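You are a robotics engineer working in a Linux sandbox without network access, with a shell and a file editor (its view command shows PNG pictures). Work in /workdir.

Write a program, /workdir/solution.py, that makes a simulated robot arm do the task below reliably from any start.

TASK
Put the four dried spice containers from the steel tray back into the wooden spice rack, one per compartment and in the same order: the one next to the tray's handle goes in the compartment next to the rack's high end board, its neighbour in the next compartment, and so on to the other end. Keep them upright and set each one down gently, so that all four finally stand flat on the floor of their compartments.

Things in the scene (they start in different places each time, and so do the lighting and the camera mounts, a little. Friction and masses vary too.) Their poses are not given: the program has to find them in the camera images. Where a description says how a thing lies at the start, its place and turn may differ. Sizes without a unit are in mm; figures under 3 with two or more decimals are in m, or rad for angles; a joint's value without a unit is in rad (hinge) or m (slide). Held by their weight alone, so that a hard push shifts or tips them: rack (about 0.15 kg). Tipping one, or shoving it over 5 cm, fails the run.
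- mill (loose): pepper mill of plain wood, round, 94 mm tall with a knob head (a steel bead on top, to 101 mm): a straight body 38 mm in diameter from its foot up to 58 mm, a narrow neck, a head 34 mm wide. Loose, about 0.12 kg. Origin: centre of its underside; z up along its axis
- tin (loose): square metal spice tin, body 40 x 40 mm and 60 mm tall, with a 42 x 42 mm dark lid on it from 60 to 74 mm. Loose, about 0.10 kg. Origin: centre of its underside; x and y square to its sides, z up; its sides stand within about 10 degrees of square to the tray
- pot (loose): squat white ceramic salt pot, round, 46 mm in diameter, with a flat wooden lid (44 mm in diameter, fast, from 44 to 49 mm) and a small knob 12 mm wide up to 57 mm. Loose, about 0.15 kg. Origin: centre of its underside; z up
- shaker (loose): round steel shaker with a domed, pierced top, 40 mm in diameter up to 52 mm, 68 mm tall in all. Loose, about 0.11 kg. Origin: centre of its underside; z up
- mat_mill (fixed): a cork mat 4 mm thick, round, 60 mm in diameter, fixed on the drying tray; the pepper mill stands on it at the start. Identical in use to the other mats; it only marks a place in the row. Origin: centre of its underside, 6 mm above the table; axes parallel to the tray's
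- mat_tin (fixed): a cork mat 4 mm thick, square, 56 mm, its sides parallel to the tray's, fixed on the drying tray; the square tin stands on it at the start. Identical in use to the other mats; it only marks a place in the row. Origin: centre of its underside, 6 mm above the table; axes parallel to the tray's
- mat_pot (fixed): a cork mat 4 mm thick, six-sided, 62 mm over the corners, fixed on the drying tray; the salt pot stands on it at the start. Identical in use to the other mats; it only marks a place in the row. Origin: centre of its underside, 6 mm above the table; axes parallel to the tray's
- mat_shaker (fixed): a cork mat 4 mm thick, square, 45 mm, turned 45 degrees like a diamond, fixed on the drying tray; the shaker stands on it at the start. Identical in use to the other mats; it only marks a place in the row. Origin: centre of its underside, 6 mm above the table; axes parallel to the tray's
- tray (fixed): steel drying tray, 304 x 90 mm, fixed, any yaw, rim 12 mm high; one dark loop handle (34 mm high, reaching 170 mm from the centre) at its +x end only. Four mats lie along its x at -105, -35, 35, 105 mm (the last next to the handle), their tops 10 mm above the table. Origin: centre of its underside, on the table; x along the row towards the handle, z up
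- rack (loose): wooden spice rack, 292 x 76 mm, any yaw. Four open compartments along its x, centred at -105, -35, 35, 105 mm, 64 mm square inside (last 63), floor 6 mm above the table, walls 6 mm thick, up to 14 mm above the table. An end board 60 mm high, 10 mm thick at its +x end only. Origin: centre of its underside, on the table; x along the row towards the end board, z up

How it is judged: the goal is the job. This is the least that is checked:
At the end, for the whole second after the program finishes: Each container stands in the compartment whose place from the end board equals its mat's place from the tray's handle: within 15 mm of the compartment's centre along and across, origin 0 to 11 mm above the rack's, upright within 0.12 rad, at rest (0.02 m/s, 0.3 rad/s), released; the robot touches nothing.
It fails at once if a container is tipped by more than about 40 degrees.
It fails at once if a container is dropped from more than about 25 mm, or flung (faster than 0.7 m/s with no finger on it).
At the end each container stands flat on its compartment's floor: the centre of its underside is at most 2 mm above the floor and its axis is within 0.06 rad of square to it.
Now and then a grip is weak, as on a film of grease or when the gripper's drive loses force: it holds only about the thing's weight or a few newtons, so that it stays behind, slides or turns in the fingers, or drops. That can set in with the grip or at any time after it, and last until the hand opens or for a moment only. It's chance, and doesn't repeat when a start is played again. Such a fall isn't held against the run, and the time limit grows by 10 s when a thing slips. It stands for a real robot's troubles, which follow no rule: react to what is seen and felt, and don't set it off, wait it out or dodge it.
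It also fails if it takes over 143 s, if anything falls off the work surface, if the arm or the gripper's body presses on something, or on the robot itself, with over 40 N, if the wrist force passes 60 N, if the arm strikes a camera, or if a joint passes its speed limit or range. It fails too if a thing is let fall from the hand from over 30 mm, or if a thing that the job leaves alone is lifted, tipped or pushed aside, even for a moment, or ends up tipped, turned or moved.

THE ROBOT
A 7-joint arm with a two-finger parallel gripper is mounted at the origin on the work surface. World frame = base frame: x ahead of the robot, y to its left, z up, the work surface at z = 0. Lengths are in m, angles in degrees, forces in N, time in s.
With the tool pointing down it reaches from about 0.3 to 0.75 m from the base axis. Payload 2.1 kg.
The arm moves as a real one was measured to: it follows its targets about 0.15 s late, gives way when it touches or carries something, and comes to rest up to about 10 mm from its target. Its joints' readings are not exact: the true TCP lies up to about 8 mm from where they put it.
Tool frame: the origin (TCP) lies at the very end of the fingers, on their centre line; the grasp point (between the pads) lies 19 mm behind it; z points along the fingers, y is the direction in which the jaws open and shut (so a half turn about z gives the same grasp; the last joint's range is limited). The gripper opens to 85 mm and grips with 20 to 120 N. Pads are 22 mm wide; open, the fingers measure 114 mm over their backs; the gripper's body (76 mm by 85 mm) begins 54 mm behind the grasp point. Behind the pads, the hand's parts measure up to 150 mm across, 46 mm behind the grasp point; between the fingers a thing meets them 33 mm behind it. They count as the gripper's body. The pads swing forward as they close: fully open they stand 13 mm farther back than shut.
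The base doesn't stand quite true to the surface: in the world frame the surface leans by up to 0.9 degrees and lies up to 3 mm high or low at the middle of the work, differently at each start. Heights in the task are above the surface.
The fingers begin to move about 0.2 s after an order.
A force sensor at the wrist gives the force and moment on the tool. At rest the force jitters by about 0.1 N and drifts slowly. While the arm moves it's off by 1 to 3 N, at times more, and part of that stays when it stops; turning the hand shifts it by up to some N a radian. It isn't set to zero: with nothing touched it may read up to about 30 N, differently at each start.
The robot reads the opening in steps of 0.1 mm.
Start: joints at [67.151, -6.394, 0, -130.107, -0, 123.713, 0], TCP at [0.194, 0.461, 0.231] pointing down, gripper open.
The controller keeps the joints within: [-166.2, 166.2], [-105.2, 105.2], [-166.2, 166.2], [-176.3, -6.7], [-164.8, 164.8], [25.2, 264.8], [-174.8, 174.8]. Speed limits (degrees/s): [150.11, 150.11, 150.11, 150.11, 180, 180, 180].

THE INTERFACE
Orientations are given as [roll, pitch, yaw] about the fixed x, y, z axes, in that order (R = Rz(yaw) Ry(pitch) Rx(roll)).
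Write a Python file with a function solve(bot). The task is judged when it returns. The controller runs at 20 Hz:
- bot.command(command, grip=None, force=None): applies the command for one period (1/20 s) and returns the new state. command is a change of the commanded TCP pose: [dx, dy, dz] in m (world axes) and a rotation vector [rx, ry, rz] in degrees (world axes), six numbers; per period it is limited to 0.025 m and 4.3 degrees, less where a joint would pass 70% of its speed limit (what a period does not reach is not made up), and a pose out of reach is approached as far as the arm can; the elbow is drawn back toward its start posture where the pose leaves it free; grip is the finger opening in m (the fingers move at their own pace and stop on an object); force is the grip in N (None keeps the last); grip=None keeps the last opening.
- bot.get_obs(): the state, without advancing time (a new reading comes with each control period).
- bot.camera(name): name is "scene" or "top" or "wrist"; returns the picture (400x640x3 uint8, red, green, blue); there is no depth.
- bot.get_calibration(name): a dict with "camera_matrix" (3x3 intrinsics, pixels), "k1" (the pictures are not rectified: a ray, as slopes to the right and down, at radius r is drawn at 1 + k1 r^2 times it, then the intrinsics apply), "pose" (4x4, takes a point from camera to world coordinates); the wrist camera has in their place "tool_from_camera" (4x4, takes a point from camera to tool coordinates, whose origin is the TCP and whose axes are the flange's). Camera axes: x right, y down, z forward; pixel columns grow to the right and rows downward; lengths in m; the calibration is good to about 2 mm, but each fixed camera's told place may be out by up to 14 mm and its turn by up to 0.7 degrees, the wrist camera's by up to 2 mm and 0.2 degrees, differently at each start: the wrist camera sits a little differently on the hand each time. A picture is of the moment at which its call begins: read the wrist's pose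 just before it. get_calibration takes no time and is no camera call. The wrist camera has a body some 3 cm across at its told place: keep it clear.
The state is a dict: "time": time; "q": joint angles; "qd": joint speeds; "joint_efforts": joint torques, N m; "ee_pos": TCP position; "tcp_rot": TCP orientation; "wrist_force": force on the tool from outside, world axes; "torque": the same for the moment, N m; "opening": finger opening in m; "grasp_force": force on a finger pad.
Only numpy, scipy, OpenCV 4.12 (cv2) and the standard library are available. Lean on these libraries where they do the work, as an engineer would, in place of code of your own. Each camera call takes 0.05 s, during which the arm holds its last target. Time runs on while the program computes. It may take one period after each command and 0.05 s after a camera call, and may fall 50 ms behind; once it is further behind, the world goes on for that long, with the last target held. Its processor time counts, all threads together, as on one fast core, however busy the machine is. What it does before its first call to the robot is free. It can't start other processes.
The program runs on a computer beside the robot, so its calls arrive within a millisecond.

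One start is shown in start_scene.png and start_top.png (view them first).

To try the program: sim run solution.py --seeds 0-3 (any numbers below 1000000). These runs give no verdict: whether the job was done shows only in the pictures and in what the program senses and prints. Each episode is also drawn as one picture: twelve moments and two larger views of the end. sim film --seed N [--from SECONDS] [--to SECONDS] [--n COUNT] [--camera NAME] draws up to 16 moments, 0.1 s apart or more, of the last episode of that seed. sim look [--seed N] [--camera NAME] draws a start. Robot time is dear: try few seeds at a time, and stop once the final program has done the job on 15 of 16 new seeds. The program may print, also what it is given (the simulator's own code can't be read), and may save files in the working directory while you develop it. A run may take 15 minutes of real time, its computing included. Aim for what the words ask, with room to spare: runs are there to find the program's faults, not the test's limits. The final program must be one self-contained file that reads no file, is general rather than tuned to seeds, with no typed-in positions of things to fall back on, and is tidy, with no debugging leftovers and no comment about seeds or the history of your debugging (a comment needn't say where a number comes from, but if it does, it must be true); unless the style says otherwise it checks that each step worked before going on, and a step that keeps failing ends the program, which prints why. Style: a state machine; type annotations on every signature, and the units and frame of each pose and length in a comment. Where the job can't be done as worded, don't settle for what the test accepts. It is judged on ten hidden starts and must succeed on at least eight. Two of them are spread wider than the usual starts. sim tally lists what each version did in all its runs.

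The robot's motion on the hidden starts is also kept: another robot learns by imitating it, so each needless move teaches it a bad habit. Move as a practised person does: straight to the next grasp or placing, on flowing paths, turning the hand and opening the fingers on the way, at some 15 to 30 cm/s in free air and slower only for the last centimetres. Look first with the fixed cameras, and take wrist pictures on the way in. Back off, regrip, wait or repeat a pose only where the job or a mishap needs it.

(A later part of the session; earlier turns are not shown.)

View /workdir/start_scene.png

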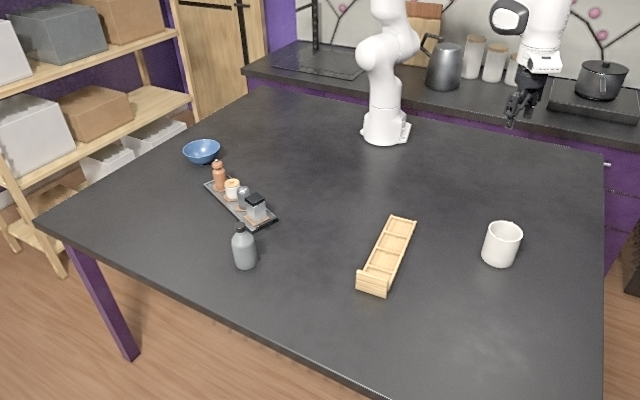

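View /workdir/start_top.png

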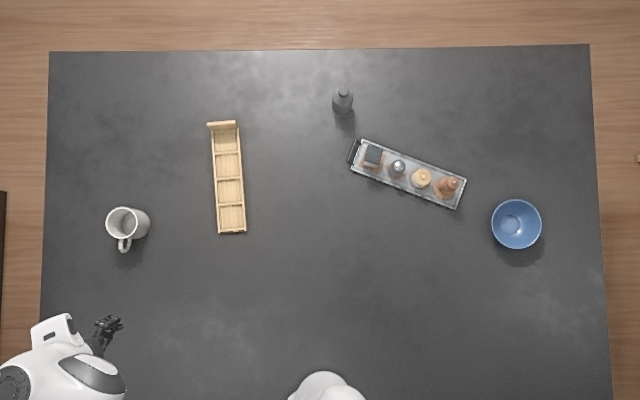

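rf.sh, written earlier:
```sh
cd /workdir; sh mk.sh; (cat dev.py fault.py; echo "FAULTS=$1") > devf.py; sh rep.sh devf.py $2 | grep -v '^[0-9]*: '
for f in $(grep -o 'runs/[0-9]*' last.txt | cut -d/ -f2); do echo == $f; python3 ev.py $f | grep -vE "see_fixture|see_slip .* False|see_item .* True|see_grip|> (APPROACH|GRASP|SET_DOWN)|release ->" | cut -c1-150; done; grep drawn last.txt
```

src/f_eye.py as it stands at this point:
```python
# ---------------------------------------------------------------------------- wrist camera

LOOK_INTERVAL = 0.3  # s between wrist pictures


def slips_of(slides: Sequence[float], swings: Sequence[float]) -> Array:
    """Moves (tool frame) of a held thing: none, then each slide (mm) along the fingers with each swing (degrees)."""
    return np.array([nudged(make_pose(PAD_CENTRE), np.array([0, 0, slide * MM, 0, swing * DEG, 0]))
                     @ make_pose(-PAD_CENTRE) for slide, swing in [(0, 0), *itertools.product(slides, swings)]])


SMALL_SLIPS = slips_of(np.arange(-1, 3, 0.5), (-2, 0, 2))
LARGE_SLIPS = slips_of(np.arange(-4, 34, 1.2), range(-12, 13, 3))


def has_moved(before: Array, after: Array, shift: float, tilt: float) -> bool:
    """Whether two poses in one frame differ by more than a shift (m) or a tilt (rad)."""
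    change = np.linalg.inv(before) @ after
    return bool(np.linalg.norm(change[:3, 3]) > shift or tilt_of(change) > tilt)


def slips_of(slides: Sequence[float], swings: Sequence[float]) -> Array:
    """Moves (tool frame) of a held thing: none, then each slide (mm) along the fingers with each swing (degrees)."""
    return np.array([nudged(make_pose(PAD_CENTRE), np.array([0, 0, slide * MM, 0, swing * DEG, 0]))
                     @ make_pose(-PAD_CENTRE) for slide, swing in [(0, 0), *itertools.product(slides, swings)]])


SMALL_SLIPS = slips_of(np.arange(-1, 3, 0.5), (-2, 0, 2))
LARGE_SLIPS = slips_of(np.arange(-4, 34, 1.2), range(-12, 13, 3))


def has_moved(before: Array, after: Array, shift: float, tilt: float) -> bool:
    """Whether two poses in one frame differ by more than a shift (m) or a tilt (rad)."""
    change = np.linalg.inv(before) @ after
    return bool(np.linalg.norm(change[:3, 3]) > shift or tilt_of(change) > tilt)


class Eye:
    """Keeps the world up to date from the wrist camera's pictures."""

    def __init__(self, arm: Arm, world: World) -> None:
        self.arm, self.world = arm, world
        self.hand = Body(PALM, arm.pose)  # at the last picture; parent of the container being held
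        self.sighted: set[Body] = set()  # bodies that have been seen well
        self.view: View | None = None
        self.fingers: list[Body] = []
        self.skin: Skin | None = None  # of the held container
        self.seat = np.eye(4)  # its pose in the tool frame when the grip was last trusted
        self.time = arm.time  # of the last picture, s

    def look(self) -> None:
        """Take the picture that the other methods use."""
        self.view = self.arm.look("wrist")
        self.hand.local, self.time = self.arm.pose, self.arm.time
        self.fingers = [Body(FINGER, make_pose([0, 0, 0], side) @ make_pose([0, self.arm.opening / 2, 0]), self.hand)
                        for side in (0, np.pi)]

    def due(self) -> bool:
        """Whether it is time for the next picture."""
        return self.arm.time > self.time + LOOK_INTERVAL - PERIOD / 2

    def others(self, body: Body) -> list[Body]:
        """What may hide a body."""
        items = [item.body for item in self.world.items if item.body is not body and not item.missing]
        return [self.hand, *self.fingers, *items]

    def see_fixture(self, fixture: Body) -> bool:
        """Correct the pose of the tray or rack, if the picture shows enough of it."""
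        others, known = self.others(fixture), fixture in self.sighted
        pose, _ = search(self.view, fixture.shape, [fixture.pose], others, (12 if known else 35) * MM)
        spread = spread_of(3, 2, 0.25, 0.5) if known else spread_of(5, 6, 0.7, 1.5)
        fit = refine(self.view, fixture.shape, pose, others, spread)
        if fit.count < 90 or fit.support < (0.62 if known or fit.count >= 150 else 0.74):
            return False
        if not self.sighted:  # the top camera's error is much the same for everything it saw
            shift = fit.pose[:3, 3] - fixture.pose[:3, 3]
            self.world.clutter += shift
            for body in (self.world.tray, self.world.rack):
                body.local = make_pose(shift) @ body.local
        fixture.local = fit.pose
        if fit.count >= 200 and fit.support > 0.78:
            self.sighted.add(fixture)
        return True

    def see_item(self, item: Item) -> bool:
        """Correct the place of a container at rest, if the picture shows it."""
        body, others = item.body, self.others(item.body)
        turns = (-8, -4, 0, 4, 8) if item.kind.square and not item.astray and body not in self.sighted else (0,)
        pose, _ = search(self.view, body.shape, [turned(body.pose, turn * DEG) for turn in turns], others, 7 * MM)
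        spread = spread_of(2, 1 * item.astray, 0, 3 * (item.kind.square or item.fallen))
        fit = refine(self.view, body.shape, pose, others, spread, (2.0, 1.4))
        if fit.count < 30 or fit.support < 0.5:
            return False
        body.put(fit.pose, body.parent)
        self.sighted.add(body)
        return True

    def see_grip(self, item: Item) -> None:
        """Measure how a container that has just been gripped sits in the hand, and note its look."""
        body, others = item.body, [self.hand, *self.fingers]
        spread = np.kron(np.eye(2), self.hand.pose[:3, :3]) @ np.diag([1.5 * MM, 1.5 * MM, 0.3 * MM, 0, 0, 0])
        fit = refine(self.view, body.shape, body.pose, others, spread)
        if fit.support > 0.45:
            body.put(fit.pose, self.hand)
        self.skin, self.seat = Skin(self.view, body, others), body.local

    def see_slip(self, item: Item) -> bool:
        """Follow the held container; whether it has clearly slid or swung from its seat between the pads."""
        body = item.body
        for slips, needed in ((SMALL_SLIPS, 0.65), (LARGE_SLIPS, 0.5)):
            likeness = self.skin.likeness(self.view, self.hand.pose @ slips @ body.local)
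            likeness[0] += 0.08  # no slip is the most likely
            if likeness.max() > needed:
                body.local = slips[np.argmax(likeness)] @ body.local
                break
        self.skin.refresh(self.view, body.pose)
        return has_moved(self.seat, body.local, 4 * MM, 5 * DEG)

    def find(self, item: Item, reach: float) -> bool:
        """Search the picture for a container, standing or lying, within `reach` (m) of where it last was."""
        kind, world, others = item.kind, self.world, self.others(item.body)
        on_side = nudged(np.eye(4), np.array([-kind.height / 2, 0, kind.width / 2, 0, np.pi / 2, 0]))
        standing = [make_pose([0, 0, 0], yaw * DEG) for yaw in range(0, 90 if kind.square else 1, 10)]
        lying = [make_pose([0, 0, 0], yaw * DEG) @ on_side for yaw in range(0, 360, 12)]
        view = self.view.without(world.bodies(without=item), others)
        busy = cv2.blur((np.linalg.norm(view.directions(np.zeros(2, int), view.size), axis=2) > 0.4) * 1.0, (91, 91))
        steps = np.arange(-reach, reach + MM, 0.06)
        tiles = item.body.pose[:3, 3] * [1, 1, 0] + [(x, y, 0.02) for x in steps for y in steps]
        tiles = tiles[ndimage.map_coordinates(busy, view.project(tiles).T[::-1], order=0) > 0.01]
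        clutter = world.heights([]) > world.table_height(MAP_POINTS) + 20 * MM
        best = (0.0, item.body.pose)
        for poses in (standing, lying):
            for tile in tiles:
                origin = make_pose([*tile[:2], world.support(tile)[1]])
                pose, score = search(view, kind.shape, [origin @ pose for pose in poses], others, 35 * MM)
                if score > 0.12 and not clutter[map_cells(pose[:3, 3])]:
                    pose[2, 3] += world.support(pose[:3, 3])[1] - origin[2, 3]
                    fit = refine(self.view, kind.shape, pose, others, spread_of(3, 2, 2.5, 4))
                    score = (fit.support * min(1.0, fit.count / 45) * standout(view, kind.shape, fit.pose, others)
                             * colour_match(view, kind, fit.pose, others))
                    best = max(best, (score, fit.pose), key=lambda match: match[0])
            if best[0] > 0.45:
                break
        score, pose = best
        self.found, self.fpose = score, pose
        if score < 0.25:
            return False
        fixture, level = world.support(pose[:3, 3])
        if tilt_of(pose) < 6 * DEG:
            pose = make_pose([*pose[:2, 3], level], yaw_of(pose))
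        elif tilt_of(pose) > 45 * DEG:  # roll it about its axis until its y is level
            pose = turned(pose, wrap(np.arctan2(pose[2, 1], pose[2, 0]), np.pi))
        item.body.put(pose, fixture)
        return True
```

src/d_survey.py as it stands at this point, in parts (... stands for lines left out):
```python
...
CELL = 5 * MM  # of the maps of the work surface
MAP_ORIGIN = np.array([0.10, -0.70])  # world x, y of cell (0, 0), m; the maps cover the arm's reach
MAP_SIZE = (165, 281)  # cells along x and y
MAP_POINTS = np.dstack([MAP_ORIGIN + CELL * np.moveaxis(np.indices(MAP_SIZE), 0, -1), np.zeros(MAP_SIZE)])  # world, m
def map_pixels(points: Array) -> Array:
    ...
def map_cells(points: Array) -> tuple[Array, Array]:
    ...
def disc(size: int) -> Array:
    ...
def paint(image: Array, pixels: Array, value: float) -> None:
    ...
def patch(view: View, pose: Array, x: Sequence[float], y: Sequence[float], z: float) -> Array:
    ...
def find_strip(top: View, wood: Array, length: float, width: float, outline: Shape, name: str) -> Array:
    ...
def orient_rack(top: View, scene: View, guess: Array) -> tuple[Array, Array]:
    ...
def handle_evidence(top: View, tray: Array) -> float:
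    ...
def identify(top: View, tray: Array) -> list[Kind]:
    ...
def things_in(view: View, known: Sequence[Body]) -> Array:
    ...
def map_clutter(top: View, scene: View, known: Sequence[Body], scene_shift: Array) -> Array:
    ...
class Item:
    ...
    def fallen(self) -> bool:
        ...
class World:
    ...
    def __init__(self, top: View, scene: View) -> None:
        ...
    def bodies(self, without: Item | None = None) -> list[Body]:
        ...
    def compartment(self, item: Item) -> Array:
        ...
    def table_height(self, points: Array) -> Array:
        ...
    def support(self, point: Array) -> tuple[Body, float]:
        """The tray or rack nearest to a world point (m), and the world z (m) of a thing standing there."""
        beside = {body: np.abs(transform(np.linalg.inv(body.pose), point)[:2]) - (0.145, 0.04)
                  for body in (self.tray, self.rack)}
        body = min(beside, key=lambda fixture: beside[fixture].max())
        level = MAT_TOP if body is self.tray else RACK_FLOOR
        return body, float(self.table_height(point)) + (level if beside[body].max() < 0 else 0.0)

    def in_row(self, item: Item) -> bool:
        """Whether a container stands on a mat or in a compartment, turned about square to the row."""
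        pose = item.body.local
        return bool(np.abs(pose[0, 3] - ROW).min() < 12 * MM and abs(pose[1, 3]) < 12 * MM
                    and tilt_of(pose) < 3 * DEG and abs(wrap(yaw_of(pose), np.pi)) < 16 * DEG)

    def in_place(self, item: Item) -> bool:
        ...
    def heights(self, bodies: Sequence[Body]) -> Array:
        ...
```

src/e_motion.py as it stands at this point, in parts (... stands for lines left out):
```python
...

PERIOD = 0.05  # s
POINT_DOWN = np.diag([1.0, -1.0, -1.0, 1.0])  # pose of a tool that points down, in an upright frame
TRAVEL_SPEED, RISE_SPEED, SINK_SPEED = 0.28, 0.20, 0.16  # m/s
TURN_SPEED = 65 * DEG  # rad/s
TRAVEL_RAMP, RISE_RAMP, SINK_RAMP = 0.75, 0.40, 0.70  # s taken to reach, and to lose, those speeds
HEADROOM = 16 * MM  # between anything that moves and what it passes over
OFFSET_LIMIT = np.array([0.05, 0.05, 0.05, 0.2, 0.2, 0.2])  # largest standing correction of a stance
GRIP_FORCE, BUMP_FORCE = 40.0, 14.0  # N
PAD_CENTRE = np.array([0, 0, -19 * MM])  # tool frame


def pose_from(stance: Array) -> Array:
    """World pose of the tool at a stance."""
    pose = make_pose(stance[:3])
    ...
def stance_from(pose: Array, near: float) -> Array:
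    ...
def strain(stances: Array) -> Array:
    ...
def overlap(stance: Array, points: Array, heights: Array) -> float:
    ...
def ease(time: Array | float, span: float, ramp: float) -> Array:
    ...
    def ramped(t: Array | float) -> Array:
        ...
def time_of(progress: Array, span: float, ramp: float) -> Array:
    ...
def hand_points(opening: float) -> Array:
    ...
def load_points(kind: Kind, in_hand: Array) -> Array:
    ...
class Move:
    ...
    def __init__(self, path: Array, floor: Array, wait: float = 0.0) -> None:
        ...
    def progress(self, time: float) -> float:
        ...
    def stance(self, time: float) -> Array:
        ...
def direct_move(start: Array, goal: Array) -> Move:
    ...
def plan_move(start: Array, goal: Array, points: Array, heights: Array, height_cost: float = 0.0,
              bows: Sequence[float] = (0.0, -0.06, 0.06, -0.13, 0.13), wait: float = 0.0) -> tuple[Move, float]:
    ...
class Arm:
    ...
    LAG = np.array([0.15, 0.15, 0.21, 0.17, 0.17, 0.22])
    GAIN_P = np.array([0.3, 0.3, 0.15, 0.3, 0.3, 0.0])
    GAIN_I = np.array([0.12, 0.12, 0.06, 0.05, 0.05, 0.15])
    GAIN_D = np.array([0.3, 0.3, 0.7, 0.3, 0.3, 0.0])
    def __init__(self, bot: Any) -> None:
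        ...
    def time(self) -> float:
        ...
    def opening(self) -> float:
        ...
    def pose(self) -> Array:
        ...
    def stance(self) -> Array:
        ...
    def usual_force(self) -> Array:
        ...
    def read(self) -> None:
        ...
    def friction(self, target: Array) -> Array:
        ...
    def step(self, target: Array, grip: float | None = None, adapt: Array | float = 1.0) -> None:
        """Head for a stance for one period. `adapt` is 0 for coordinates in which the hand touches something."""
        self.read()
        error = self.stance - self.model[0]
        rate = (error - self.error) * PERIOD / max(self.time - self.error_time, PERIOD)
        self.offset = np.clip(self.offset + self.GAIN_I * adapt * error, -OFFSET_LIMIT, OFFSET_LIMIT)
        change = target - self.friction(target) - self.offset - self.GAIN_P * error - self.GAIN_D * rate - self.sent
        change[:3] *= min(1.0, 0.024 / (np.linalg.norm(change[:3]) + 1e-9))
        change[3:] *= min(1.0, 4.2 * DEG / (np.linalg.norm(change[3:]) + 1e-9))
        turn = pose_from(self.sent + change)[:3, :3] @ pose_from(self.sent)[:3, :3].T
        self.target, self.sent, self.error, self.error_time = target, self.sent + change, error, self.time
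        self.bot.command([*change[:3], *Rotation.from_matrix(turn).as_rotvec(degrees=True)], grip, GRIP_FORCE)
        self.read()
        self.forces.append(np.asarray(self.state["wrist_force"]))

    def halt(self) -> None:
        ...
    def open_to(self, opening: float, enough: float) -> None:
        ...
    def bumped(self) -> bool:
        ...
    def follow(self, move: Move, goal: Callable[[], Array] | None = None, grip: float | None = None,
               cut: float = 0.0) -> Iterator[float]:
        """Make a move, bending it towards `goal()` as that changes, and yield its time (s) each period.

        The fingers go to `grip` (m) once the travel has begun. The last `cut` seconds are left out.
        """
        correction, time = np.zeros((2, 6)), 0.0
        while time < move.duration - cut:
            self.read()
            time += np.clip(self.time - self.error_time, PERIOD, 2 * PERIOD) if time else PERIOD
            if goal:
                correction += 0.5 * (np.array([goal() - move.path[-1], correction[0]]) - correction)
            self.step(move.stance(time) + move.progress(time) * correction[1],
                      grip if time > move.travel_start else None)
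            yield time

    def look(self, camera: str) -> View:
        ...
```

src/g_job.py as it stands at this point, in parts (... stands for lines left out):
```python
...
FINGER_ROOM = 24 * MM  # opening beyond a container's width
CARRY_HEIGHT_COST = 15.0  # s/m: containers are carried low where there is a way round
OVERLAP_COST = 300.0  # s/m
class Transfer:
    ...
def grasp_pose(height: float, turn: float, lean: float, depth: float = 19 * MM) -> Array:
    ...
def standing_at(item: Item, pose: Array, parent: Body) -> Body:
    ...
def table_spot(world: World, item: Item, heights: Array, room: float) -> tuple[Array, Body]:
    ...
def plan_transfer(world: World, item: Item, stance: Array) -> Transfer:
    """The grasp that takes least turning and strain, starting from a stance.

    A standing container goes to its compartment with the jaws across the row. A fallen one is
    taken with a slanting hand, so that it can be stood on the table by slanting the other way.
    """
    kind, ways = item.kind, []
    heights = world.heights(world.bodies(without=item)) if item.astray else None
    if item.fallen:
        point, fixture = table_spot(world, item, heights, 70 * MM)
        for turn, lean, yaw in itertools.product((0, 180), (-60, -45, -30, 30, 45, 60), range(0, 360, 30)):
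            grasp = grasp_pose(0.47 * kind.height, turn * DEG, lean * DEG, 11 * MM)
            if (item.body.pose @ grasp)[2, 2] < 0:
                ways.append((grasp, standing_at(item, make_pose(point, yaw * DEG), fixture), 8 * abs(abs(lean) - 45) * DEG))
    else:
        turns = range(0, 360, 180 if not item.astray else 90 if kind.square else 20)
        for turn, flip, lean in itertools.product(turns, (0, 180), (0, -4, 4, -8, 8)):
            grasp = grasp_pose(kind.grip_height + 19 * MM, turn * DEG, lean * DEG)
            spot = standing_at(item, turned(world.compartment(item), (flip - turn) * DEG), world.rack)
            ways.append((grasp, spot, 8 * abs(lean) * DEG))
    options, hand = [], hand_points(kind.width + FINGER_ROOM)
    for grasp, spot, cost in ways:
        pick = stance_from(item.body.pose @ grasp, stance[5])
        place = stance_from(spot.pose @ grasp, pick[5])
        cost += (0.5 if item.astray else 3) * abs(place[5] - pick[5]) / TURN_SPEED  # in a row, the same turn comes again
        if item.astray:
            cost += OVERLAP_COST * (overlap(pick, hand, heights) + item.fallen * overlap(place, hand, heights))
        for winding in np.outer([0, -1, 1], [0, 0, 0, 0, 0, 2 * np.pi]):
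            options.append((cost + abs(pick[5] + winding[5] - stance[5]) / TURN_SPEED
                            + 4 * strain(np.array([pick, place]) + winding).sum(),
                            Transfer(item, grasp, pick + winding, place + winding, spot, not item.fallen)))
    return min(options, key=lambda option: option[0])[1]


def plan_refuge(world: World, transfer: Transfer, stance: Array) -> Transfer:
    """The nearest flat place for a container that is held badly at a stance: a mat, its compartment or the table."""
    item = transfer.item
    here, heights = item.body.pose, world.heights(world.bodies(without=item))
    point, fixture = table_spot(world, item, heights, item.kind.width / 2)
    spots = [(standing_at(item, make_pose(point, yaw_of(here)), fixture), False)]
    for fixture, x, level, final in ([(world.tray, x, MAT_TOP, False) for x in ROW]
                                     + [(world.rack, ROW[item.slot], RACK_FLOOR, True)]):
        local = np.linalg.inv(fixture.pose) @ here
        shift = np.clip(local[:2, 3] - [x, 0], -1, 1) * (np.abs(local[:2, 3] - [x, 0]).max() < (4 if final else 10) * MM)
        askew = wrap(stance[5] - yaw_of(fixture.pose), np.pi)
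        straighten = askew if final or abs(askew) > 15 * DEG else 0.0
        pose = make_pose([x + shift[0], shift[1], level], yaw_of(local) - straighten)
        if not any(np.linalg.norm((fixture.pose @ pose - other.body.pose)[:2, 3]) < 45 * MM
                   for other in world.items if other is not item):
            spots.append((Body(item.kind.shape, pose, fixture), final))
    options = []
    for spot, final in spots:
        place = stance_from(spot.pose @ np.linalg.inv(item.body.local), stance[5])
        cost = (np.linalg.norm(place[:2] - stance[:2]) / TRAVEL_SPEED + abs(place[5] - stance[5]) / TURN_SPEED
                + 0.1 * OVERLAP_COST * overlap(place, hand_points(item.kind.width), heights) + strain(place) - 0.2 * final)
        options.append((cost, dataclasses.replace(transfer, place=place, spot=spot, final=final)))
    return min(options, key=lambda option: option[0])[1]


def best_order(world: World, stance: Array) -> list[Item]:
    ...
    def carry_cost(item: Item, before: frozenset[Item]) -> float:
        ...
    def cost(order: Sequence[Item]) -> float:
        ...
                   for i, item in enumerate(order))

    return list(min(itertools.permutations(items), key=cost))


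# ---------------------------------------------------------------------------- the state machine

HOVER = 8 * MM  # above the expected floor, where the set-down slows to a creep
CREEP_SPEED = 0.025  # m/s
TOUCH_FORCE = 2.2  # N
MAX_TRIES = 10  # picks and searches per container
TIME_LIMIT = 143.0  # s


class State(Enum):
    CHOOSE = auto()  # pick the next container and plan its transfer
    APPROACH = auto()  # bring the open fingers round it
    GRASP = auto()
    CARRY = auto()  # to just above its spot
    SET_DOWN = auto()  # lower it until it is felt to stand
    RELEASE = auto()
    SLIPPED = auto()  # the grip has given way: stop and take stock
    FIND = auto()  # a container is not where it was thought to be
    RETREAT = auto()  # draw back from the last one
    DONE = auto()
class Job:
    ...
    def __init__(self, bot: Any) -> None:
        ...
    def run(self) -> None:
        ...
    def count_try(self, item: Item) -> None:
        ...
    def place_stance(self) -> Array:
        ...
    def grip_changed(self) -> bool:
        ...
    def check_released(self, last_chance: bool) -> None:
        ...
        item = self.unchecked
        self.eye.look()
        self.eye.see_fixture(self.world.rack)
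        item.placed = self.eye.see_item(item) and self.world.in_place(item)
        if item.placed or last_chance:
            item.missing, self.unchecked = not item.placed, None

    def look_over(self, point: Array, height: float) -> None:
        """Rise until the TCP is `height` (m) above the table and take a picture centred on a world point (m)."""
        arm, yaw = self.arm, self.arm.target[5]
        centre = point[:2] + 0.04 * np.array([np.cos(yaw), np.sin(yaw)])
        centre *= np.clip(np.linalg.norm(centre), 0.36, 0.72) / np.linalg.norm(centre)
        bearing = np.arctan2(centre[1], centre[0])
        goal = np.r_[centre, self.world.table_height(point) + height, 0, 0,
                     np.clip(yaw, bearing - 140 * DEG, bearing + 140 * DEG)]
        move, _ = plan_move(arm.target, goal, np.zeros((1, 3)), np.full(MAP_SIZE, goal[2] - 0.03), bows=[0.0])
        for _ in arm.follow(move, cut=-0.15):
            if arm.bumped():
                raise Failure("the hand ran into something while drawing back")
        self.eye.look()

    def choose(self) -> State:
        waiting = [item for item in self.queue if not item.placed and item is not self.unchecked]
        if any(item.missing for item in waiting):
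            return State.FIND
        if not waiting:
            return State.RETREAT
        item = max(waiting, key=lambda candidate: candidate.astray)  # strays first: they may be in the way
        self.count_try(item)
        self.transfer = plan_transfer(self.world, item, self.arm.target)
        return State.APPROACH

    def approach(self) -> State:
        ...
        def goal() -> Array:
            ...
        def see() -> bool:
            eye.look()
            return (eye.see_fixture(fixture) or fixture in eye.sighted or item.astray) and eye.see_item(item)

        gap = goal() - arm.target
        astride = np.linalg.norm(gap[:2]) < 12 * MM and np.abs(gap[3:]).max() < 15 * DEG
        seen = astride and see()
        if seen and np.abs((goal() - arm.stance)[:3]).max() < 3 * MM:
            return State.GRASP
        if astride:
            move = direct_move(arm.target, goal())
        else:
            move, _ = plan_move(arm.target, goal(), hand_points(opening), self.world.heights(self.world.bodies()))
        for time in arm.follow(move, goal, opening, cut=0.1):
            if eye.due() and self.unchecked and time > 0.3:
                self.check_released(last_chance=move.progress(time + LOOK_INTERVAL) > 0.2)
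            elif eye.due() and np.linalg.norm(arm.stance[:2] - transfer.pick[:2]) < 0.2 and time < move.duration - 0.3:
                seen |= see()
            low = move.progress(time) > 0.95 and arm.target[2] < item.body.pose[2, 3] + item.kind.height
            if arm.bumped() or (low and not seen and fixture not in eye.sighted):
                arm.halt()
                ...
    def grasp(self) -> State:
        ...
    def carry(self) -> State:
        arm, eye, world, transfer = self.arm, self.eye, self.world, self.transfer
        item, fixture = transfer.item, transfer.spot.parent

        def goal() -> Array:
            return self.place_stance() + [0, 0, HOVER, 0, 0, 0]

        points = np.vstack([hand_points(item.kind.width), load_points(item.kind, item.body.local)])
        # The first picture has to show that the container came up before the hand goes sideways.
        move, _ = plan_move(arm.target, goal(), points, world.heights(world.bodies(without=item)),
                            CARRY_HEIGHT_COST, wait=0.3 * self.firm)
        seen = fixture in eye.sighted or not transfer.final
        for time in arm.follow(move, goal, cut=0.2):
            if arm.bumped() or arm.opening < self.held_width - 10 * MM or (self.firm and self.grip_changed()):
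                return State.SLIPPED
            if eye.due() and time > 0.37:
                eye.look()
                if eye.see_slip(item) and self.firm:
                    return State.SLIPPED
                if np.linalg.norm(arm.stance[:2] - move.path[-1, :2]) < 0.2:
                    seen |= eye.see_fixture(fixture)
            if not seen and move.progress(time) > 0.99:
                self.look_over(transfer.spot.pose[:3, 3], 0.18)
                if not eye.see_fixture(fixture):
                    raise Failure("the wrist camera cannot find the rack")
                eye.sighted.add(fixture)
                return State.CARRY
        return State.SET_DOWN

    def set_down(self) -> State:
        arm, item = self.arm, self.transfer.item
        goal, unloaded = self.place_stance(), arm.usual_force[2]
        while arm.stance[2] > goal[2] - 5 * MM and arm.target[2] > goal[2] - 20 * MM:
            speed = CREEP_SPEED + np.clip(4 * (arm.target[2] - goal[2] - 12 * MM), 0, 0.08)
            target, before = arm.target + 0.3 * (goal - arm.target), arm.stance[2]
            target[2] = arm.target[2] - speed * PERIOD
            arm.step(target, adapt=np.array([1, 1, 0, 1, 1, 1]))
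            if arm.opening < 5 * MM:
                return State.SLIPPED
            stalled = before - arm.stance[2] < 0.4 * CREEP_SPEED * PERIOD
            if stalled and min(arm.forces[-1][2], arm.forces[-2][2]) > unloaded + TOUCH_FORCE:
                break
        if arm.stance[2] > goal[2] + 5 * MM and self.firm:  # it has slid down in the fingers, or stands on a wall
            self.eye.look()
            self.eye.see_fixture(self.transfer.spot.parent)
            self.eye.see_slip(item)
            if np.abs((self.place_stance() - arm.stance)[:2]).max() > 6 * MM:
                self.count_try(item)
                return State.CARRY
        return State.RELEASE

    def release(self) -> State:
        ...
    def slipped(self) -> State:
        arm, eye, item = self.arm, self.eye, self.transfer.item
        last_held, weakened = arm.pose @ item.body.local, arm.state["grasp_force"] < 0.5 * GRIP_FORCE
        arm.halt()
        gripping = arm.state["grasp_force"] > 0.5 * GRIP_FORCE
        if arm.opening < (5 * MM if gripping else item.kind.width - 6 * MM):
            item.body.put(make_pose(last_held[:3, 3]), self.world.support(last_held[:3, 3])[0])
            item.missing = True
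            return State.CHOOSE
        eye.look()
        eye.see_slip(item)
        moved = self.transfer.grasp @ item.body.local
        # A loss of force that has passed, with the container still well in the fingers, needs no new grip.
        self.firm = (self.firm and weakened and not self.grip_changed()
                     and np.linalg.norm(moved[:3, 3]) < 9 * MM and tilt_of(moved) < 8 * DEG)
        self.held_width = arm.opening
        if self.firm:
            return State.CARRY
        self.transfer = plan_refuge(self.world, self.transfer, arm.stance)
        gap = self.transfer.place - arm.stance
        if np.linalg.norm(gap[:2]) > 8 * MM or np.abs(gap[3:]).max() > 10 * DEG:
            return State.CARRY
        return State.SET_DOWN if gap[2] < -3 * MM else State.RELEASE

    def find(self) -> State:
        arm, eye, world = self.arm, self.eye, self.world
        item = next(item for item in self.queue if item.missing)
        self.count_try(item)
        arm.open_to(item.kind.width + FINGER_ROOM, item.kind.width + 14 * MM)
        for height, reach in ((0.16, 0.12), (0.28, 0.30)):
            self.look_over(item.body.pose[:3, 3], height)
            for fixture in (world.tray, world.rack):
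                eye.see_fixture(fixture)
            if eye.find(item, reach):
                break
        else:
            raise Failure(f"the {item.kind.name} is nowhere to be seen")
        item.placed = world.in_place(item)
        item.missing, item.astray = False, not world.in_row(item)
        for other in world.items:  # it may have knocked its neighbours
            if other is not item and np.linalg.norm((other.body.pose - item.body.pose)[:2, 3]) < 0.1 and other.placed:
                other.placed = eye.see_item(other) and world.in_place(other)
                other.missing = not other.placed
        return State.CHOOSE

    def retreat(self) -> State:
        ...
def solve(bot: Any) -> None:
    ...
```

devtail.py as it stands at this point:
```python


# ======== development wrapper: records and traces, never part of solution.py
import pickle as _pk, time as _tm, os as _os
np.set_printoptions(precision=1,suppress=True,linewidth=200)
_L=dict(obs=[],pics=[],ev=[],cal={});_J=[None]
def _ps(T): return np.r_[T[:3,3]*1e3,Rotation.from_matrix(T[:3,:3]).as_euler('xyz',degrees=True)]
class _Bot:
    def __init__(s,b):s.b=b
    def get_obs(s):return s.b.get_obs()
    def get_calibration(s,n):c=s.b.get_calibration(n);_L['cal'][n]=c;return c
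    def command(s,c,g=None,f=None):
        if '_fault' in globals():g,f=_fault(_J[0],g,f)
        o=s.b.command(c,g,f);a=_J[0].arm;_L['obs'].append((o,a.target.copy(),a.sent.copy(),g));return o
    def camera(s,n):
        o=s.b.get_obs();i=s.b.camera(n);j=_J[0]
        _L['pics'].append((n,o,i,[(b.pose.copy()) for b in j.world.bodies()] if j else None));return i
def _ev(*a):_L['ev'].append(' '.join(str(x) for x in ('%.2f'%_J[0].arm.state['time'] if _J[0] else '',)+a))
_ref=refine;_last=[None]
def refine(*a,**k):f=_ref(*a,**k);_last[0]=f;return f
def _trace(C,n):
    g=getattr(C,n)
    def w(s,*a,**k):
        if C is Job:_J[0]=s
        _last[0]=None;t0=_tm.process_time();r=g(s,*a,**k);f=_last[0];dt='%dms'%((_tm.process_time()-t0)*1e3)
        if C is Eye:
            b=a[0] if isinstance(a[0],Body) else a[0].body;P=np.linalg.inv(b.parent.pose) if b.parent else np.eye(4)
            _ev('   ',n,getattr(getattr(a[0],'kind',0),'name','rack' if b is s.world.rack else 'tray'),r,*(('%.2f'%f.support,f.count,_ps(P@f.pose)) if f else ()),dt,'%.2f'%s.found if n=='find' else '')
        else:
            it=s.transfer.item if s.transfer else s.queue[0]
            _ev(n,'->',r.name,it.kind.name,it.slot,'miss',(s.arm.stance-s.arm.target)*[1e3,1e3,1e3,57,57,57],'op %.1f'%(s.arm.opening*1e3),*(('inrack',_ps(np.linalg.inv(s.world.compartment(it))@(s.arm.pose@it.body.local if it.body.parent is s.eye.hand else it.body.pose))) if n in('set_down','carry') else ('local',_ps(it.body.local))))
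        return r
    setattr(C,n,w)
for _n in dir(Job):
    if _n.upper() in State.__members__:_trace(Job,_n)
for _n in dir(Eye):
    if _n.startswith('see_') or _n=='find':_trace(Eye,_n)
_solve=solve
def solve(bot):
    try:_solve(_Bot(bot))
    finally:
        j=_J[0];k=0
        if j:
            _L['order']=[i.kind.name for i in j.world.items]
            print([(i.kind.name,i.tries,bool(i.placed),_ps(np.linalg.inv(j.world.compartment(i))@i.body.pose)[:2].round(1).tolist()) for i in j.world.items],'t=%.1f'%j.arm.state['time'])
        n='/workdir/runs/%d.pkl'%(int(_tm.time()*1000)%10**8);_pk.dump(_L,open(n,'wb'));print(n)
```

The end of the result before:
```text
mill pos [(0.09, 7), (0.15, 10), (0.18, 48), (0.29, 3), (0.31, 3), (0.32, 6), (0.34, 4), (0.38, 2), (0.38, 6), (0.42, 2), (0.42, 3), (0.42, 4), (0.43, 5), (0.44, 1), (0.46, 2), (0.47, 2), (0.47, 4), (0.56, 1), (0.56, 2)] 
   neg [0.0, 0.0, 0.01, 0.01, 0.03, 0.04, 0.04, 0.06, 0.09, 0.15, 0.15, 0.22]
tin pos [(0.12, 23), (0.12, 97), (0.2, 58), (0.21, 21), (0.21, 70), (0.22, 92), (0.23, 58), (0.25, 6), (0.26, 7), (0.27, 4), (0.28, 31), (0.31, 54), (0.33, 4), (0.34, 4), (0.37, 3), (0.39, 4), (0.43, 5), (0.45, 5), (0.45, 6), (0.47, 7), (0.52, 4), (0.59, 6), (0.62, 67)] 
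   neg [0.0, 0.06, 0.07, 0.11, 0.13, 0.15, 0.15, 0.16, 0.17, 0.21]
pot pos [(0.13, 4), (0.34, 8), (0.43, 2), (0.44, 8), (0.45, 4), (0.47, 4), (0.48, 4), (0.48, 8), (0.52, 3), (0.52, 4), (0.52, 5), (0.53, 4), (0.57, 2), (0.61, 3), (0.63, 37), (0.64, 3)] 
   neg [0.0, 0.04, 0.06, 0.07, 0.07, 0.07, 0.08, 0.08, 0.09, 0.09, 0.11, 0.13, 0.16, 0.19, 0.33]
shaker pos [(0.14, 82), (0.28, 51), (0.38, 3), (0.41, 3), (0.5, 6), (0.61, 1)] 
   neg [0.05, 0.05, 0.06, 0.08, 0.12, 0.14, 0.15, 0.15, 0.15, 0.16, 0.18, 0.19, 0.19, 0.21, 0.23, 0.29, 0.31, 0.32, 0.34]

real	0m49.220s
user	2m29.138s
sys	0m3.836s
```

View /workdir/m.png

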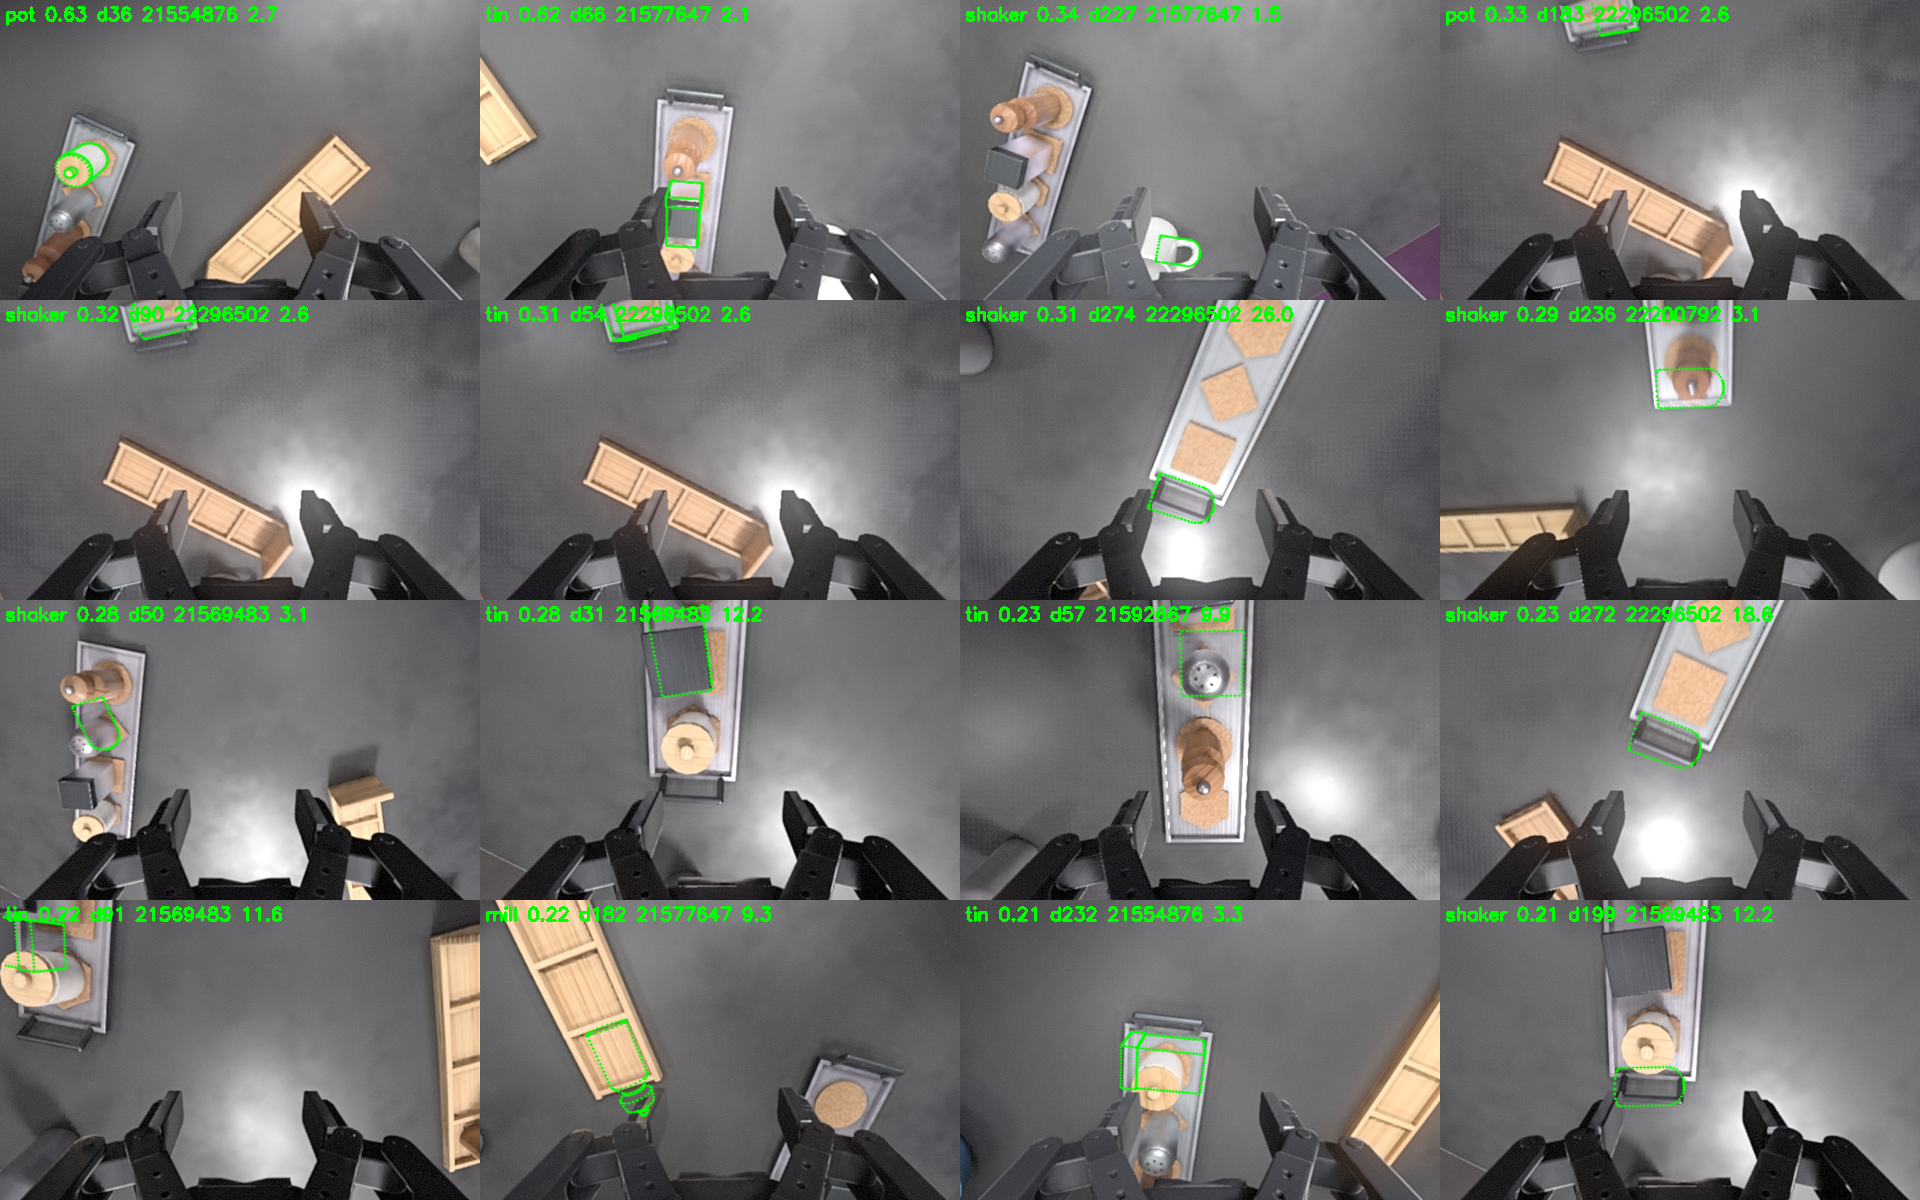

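```bash
cd /workdir && python3 - <<'E'
def sub(s,a,b):
    assert s.count(a)==1,(s.count(a),a);return s.replace(a,b)
def between(s,a,b):return s[s.index(a):s.index(b,s.index(a))]
p='src/f_eye.py';s=open(p).read()
s=sub(s,"        self.seat = np.eye(4)  # its pose in the tool frame when the grip was last trusted\n","")
s=sub(s,"self.skin, self.seat = Skin(self.view, body, others), body.local","self.skin = Skin(self.view, body, others)")
s=sub(s,'''    def see_slip(self, item: Item) -> bool:
        """Follow the held container; whether it has clearly slid or swung from its seat between the pads."""''','''    def see_held(self, item: Item) -> None:
        """Follow any sliding or swinging of the held container between the pads."""''')
s=sub(s,"        return has_moved(self.seat, body.local, 4 * MM, 5 * DEG)\n","")
s=s[:s.index('    def find(')]+'''    def find(self, item: Item, reach: float) -> tuple[float, Array]:
        """Search for a container, standing or lying, within `reach` (m) of where it last was: score, world pose."""
        kind, world, others = item.kind, self.world, self.others(item.body)
        known = [world.tray, world.rack] + [other.body for other in world.items if not other.missing]
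        view = self.view.without(known, others)
        taken = world.heights(known) > world.table_height(MAP_POINTS) + 22 * MM
        edgy = np.linalg.norm(view.directions(np.zeros(2, int), view.size), axis=2) > 0.4
        steps = np.arange(-reach, reach + MM, 0.06)
        tiles = item.body.pose[:3, 3] * [1, 1, 0] + [(x, y, 0.02) for x in steps for y in steps]
        tiles = tiles[ndimage.map_coordinates(cv2.blur(edgy * 1.0, (91, 91)), view.project(tiles).T[::-1], order=0) > 0.01]
        on_side = nudged(np.eye(4), np.array([-kind.height / 2, 0, kind.width / 2, 0, np.pi / 2, 0]))
        standing = [make_pose([0, 0, 0], yaw * DEG) for yaw in range(0, 90 if kind.square else 1, 10)]
        lying = [make_pose([0, 0, 0], yaw * DEG) @ on_side for yaw in range(0, 360, 12)]
        best = (0.0, item.body.pose)
        for poses in (standing, lying):
            for tile in tiles:
                origin = make_pose([*tile[:2], world.support(tile)[1]])
                pose, score = search(view, kind.shape, [origin @ pose for pose in poses], others, 35 * MM)
                middle = transform(pose, np.array([0, 0, kind.height / 2]))
                if score > 0.12 and not taken[map_cells(middle)]:
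                    pose[2, 3] += world.support(middle)[1] - origin[2, 3]
                    fit = refine(self.view, kind.shape, pose, others, spread_of(3, 2, 2.5, 4))
                    score = (fit.support * min(1.0, fit.count / 45) * standout(view, kind.shape, fit.pose, others)
                             * colour_match(view, kind, fit.pose, others))
                    best = max(best, (score, fit.pose), key=lambda match: match[0])
            if best[0] > 1.2 * CLEAR_MATCH:
                break
        return best


'''
s=sub(s,"LOOK_INTERVAL = 0.3  # s between wrist pictures\n","LOOK_INTERVAL = 0.3  # s between wrist pictures\nCLEAR_MATCH, FAINT_MATCH = 0.33, 0.22  # scores of `Eye.find`\n")
open(p,'w').write(s)

p='src/d_survey.py';s=open(p).read()
s=sub(s,"    def in_row(self",'''    def settle(self, item: Item, pose: Array) -> None:
        """Note that a container has been found at rest at about a world pose."""
        fixture, level = self.support(pose[:3, 3])
        if tilt_of(pose) < 6 * DEG:
            pose = make_pose([*pose[:2, 3], level], yaw_of(pose))
        elif tilt_of(pose) > 45 * DEG:  # roll it about its axis until its y is level
            pose = turned(pose, wrap(np.arctan2(pose[2, 1], pose[2, 0]), np.pi))
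        item.body.put(pose, fixture)
        item.astray = not self.in_row(item)

    def in_row(self''')
open(p,'w').write(s)

p='src/e_motion.py';s=open(p).read()
s=sub(s,"OFFSET_LIMIT = np.array([0.05, 0.05, 0.05, 0.2, 0.2, 0.2])  # largest standing correction of a stance\n","")
s=sub(s,"self.offset = np.clip(self.offset + self.GAIN_I * adapt * error, -OFFSET_LIMIT, OFFSET_LIMIT)","self.offset += self.GAIN_I * adapt * error")
s=sub(s,"            time += np.clip(self.time - self.error_time, PERIOD, 2 * PERIOD) if time else PERIOD\n",
"""            behind = max(np.linalg.norm(self.error[:3]) / (20 * MM), np.linalg.norm(self.error[3:]) / (8 * DEG))
            if behind > 4:
                raise Failure("the arm cannot follow its path")
            elapsed = np.clip(self.time - self.error_time, PERIOD, 2 * PERIOD) if time else PERIOD
            time += elapsed * np.clip(2 - behind, 0.3, 1)  # an arm that falls behind is given time
""")
open(p,'w').write(s)

p='src/g_job.py';s=open(p).read()
s=sub(s,"HOVER = 8 * MM","HOVER = 11 * MM")
s=s.replace(between(s,"    def look_over(","    def choose("),'''    def look_over(self, point: Array, height: float, turn: float = 0.0) -> None:
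        """Take a picture centred on a world point (m), the TCP `height` (m) up and the hand turned by `turn` (rad)."""
        arm, world = self.arm, self.world
        bearing, table = np.arctan2(point[1], point[0]), world.table_height(point)
        yaw = np.clip(arm.target[5] + np.copysign(turn, bearing - arm.target[5]), bearing - 140 * DEG, bearing + 140 * DEG)
        centre = point[:2] + 0.04 * np.array([np.cos(yaw), np.sin(yaw)])
        centre *= np.clip(np.linalg.norm(centre), 0.36, 0.70) / np.linalg.norm(centre)
        heights = np.maximum(world.heights([]), table + MILL.height + MAT_TOP)  # a container may stand anywhere
        move, _ = plan_move(arm.target, np.r_[centre, table + height, 0, 0, yaw], hand_points(arm.opening), heights,
                            bows=[0.0])
        for _ in arm.follow(move, cut=-0.15):
            if arm.bumped():
                raise Failure("the hand ran into something while drawing back")
        self.eye.look()

''')
s=sub(s,"            if arm.bumped() or (low and not seen and fixture not in eye.sighted):\n","""            blind = low and not seen and fixture not in eye.sighted
            if arm.bumped() or (blind and not (seen := see())):
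""")
s=sub(s,"        seen = fixture in eye.sighted or not transfer.final\n","        seen, seat = fixture in eye.sighted or not transfer.final, item.body.local\n")
s=sub(s,"                if eye.see_slip(item) and self.firm:\n","                eye.see_held(item)\n                if self.firm and has_moved(seat, item.body.local, 4 * MM, 5 * DEG):\n")
s=s.replace(between(s,"        goal, unloaded = self.place_stance()","            if arm.opening < 5 * MM:"),'''        goal, unloaded, deadline = self.place_stance(), arm.usual_force[2], arm.time + 1.0
        while arm.stance[2] > goal[2] - 8 * MM and arm.target[2] > goal[2] - 22 * MM:
            above = arm.target[2] - goal[2]
            centring = above < HOVER + 2 * MM and np.linalg.norm((arm.stance - goal)[:2]) > 5 * MM
            speed = 0.0 if centring and arm.time < deadline else CREEP_SPEED + np.clip(6 * (above - 8 * MM), 0, 0.08)
            target, before = arm.target + 0.3 * (goal - arm.target), arm.stance[2]
            target[2] = arm.target[2] - speed * PERIOD
            arm.step(target, adapt=np.array([1, 1, 0, 1, 1, 1]))
''')
s=s.replace("see_slip(","see_held(")
s=sub(s,"        moved = self.transfer.grasp @ item.body.local\n","")
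s=sub(s,"and np.linalg.norm(moved[:3, 3]) < 9 * MM and tilt_of(moved) < 8 * DEG)","and not has_moved(np.linalg.inv(self.transfer.grasp), item.body.local, 9 * MM, 8 * DEG))")
s=s.replace(between(s,"        for height, reach in ((0.16","        for other in world.items:  # it may"),'''        best = (0.0, item.body.pose)
        for height, turn, reach in VANTAGES:
            self.look_over(item.body.pose[:3, 3], height, turn)
            for fixture in (world.tray, world.rack):
                eye.see_fixture(fixture)
            best = max(best, eye.find(item, reach), key=lambda match: match[0])
            if best[0] > CLEAR_MATCH:
                break
        if best[0] < FAINT_MATCH:
            raise Failure(f"the {item.kind.name} is nowhere to be seen")
        world.settle(item, best[1])
        if item.fallen:  # it may still be rolling
            found = item.body.pose
            eye.look()
            if not eye.see_item(item) or has_moved(found, item.body.pose, 4 * MM, 8 * DEG):
                return State.FIND
        item.missing, item.placed = False, world.in_place(item)
''')
s=sub(s,"MAX_TRIES = 10","""# Where to look for a missing container: TCP above the table (m), turn of the hand (rad), reach of the search (m).
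VANTAGES = ((0.16, 0.0, 0.12), (0.28, 0.0, 0.30), (0.28, 80 * DEG, 0.36), (0.28, 80 * DEG, 0.36))
MAX_TRIES = 10""")
s=sub(s,"    return min(options, key=lambda option: option[0])[1]\n\n\ndef plan_refuge","""    transfer = min(options, key=lambda option: option[0])[1]
    if item.astray and (strain(transfer.pick) > 3.0 or overlap(transfer.pick, hand, heights) > 25 * MM):
        raise Failure(f"the {kind.name} has come to rest where the hand cannot take it")
    return transfer


def plan_refuge""")
s=sub(s,"shift = np.clip(local[:2, 3] - [x, 0], -1, 1) * (np.abs(local[:2, 3] - [x, 0]).max() < (4 if final else 10) * MM)","shift = local[:2, 3] - [x, 0]\n        shift *= np.abs(shift).max() < (4 if final else 10) * MM  # straight down, where that is near enough")
open(p,'w').write(s)

p='devtail.py';s=open(p).read()
s=s.replace(",dt,'%.2f'%s.found if n=='find' else '')",",dt,_ps(b.local) if n=='see_held' else '')").replace("else 'tray'),r,*","else 'tray'),('%.2f'%r[0],_ps(r[1])) if n=='find' else r,*")
open(p,'w').write(s)
E
sed -i 's/see_slip \.\* False/see_held/' rf.sh; sh rf.sh "dict(pot=(.5,.006,.5),mill=(.55,.012,.6))" 26
```

```text
seed 26: stopped at 64.81 s: the program stopped with an error, or used up its computing time (64.81 s, 1.56 s of it while the program computed)
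  peaks (forces smoothed over 0.04 s; joint_speed as a share of its limit): {'wrist_N': 6.75, 'joint_speed': 0.64}
    Traceback (most recent call last):
      File "/workdir/devf.py", line 1498, in solve
        n='/workdir/runs/%d.pkl'%(int(_tm.time()*1000)%10**8);_pk.dump(_L,open(n,'wb'));print(n)
                                                              ~~~~~~~~^^^^^^^^^^^^^^^^^
    OSError: [Errno 27] File too large
    All four containers stand in the rack.
    [('tin', 1, True, [-2.0, 1.5]), ('mill', 4, True, [1.0, -1.7]), ('shaker', 1, True, [2.8, 1.3]), ('pot', 6, True, [0.2, 1.8])] t=64.8
1 run
seed 26 drawn, picture: /workdir/pics/film_19_26.png
```

```bash
cd /workdir && python3 - <<'E'
p='devtail.py';s=open(p).read()
s=s.replace("        n='/workdir/runs/","        _L['pics']=[(a,b,_Jpg(c),d) for a,b,c,d in _L['pics']]\n        n='/workdir/runs/")
s=s.replace("_solve=solve","""class _Jpg:
    def __init__(s,i):s.i=i
    def __reduce__(s):return eval,("__import__('cv2').imdecode(b,1)",dict(b=cv2.imencode('.jpg',s.i,[1,96])[1]))
_solve=solve""")
open(p,'w').write(s)
E
rm $(ls -t runs/*.pkl | head -1); sim film --seed 26 --from 8 --to 64 --n 16
```

View /workdir/pics/film_19_26.png

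```text
picture: /workdir/pics/part_3_26.png
```

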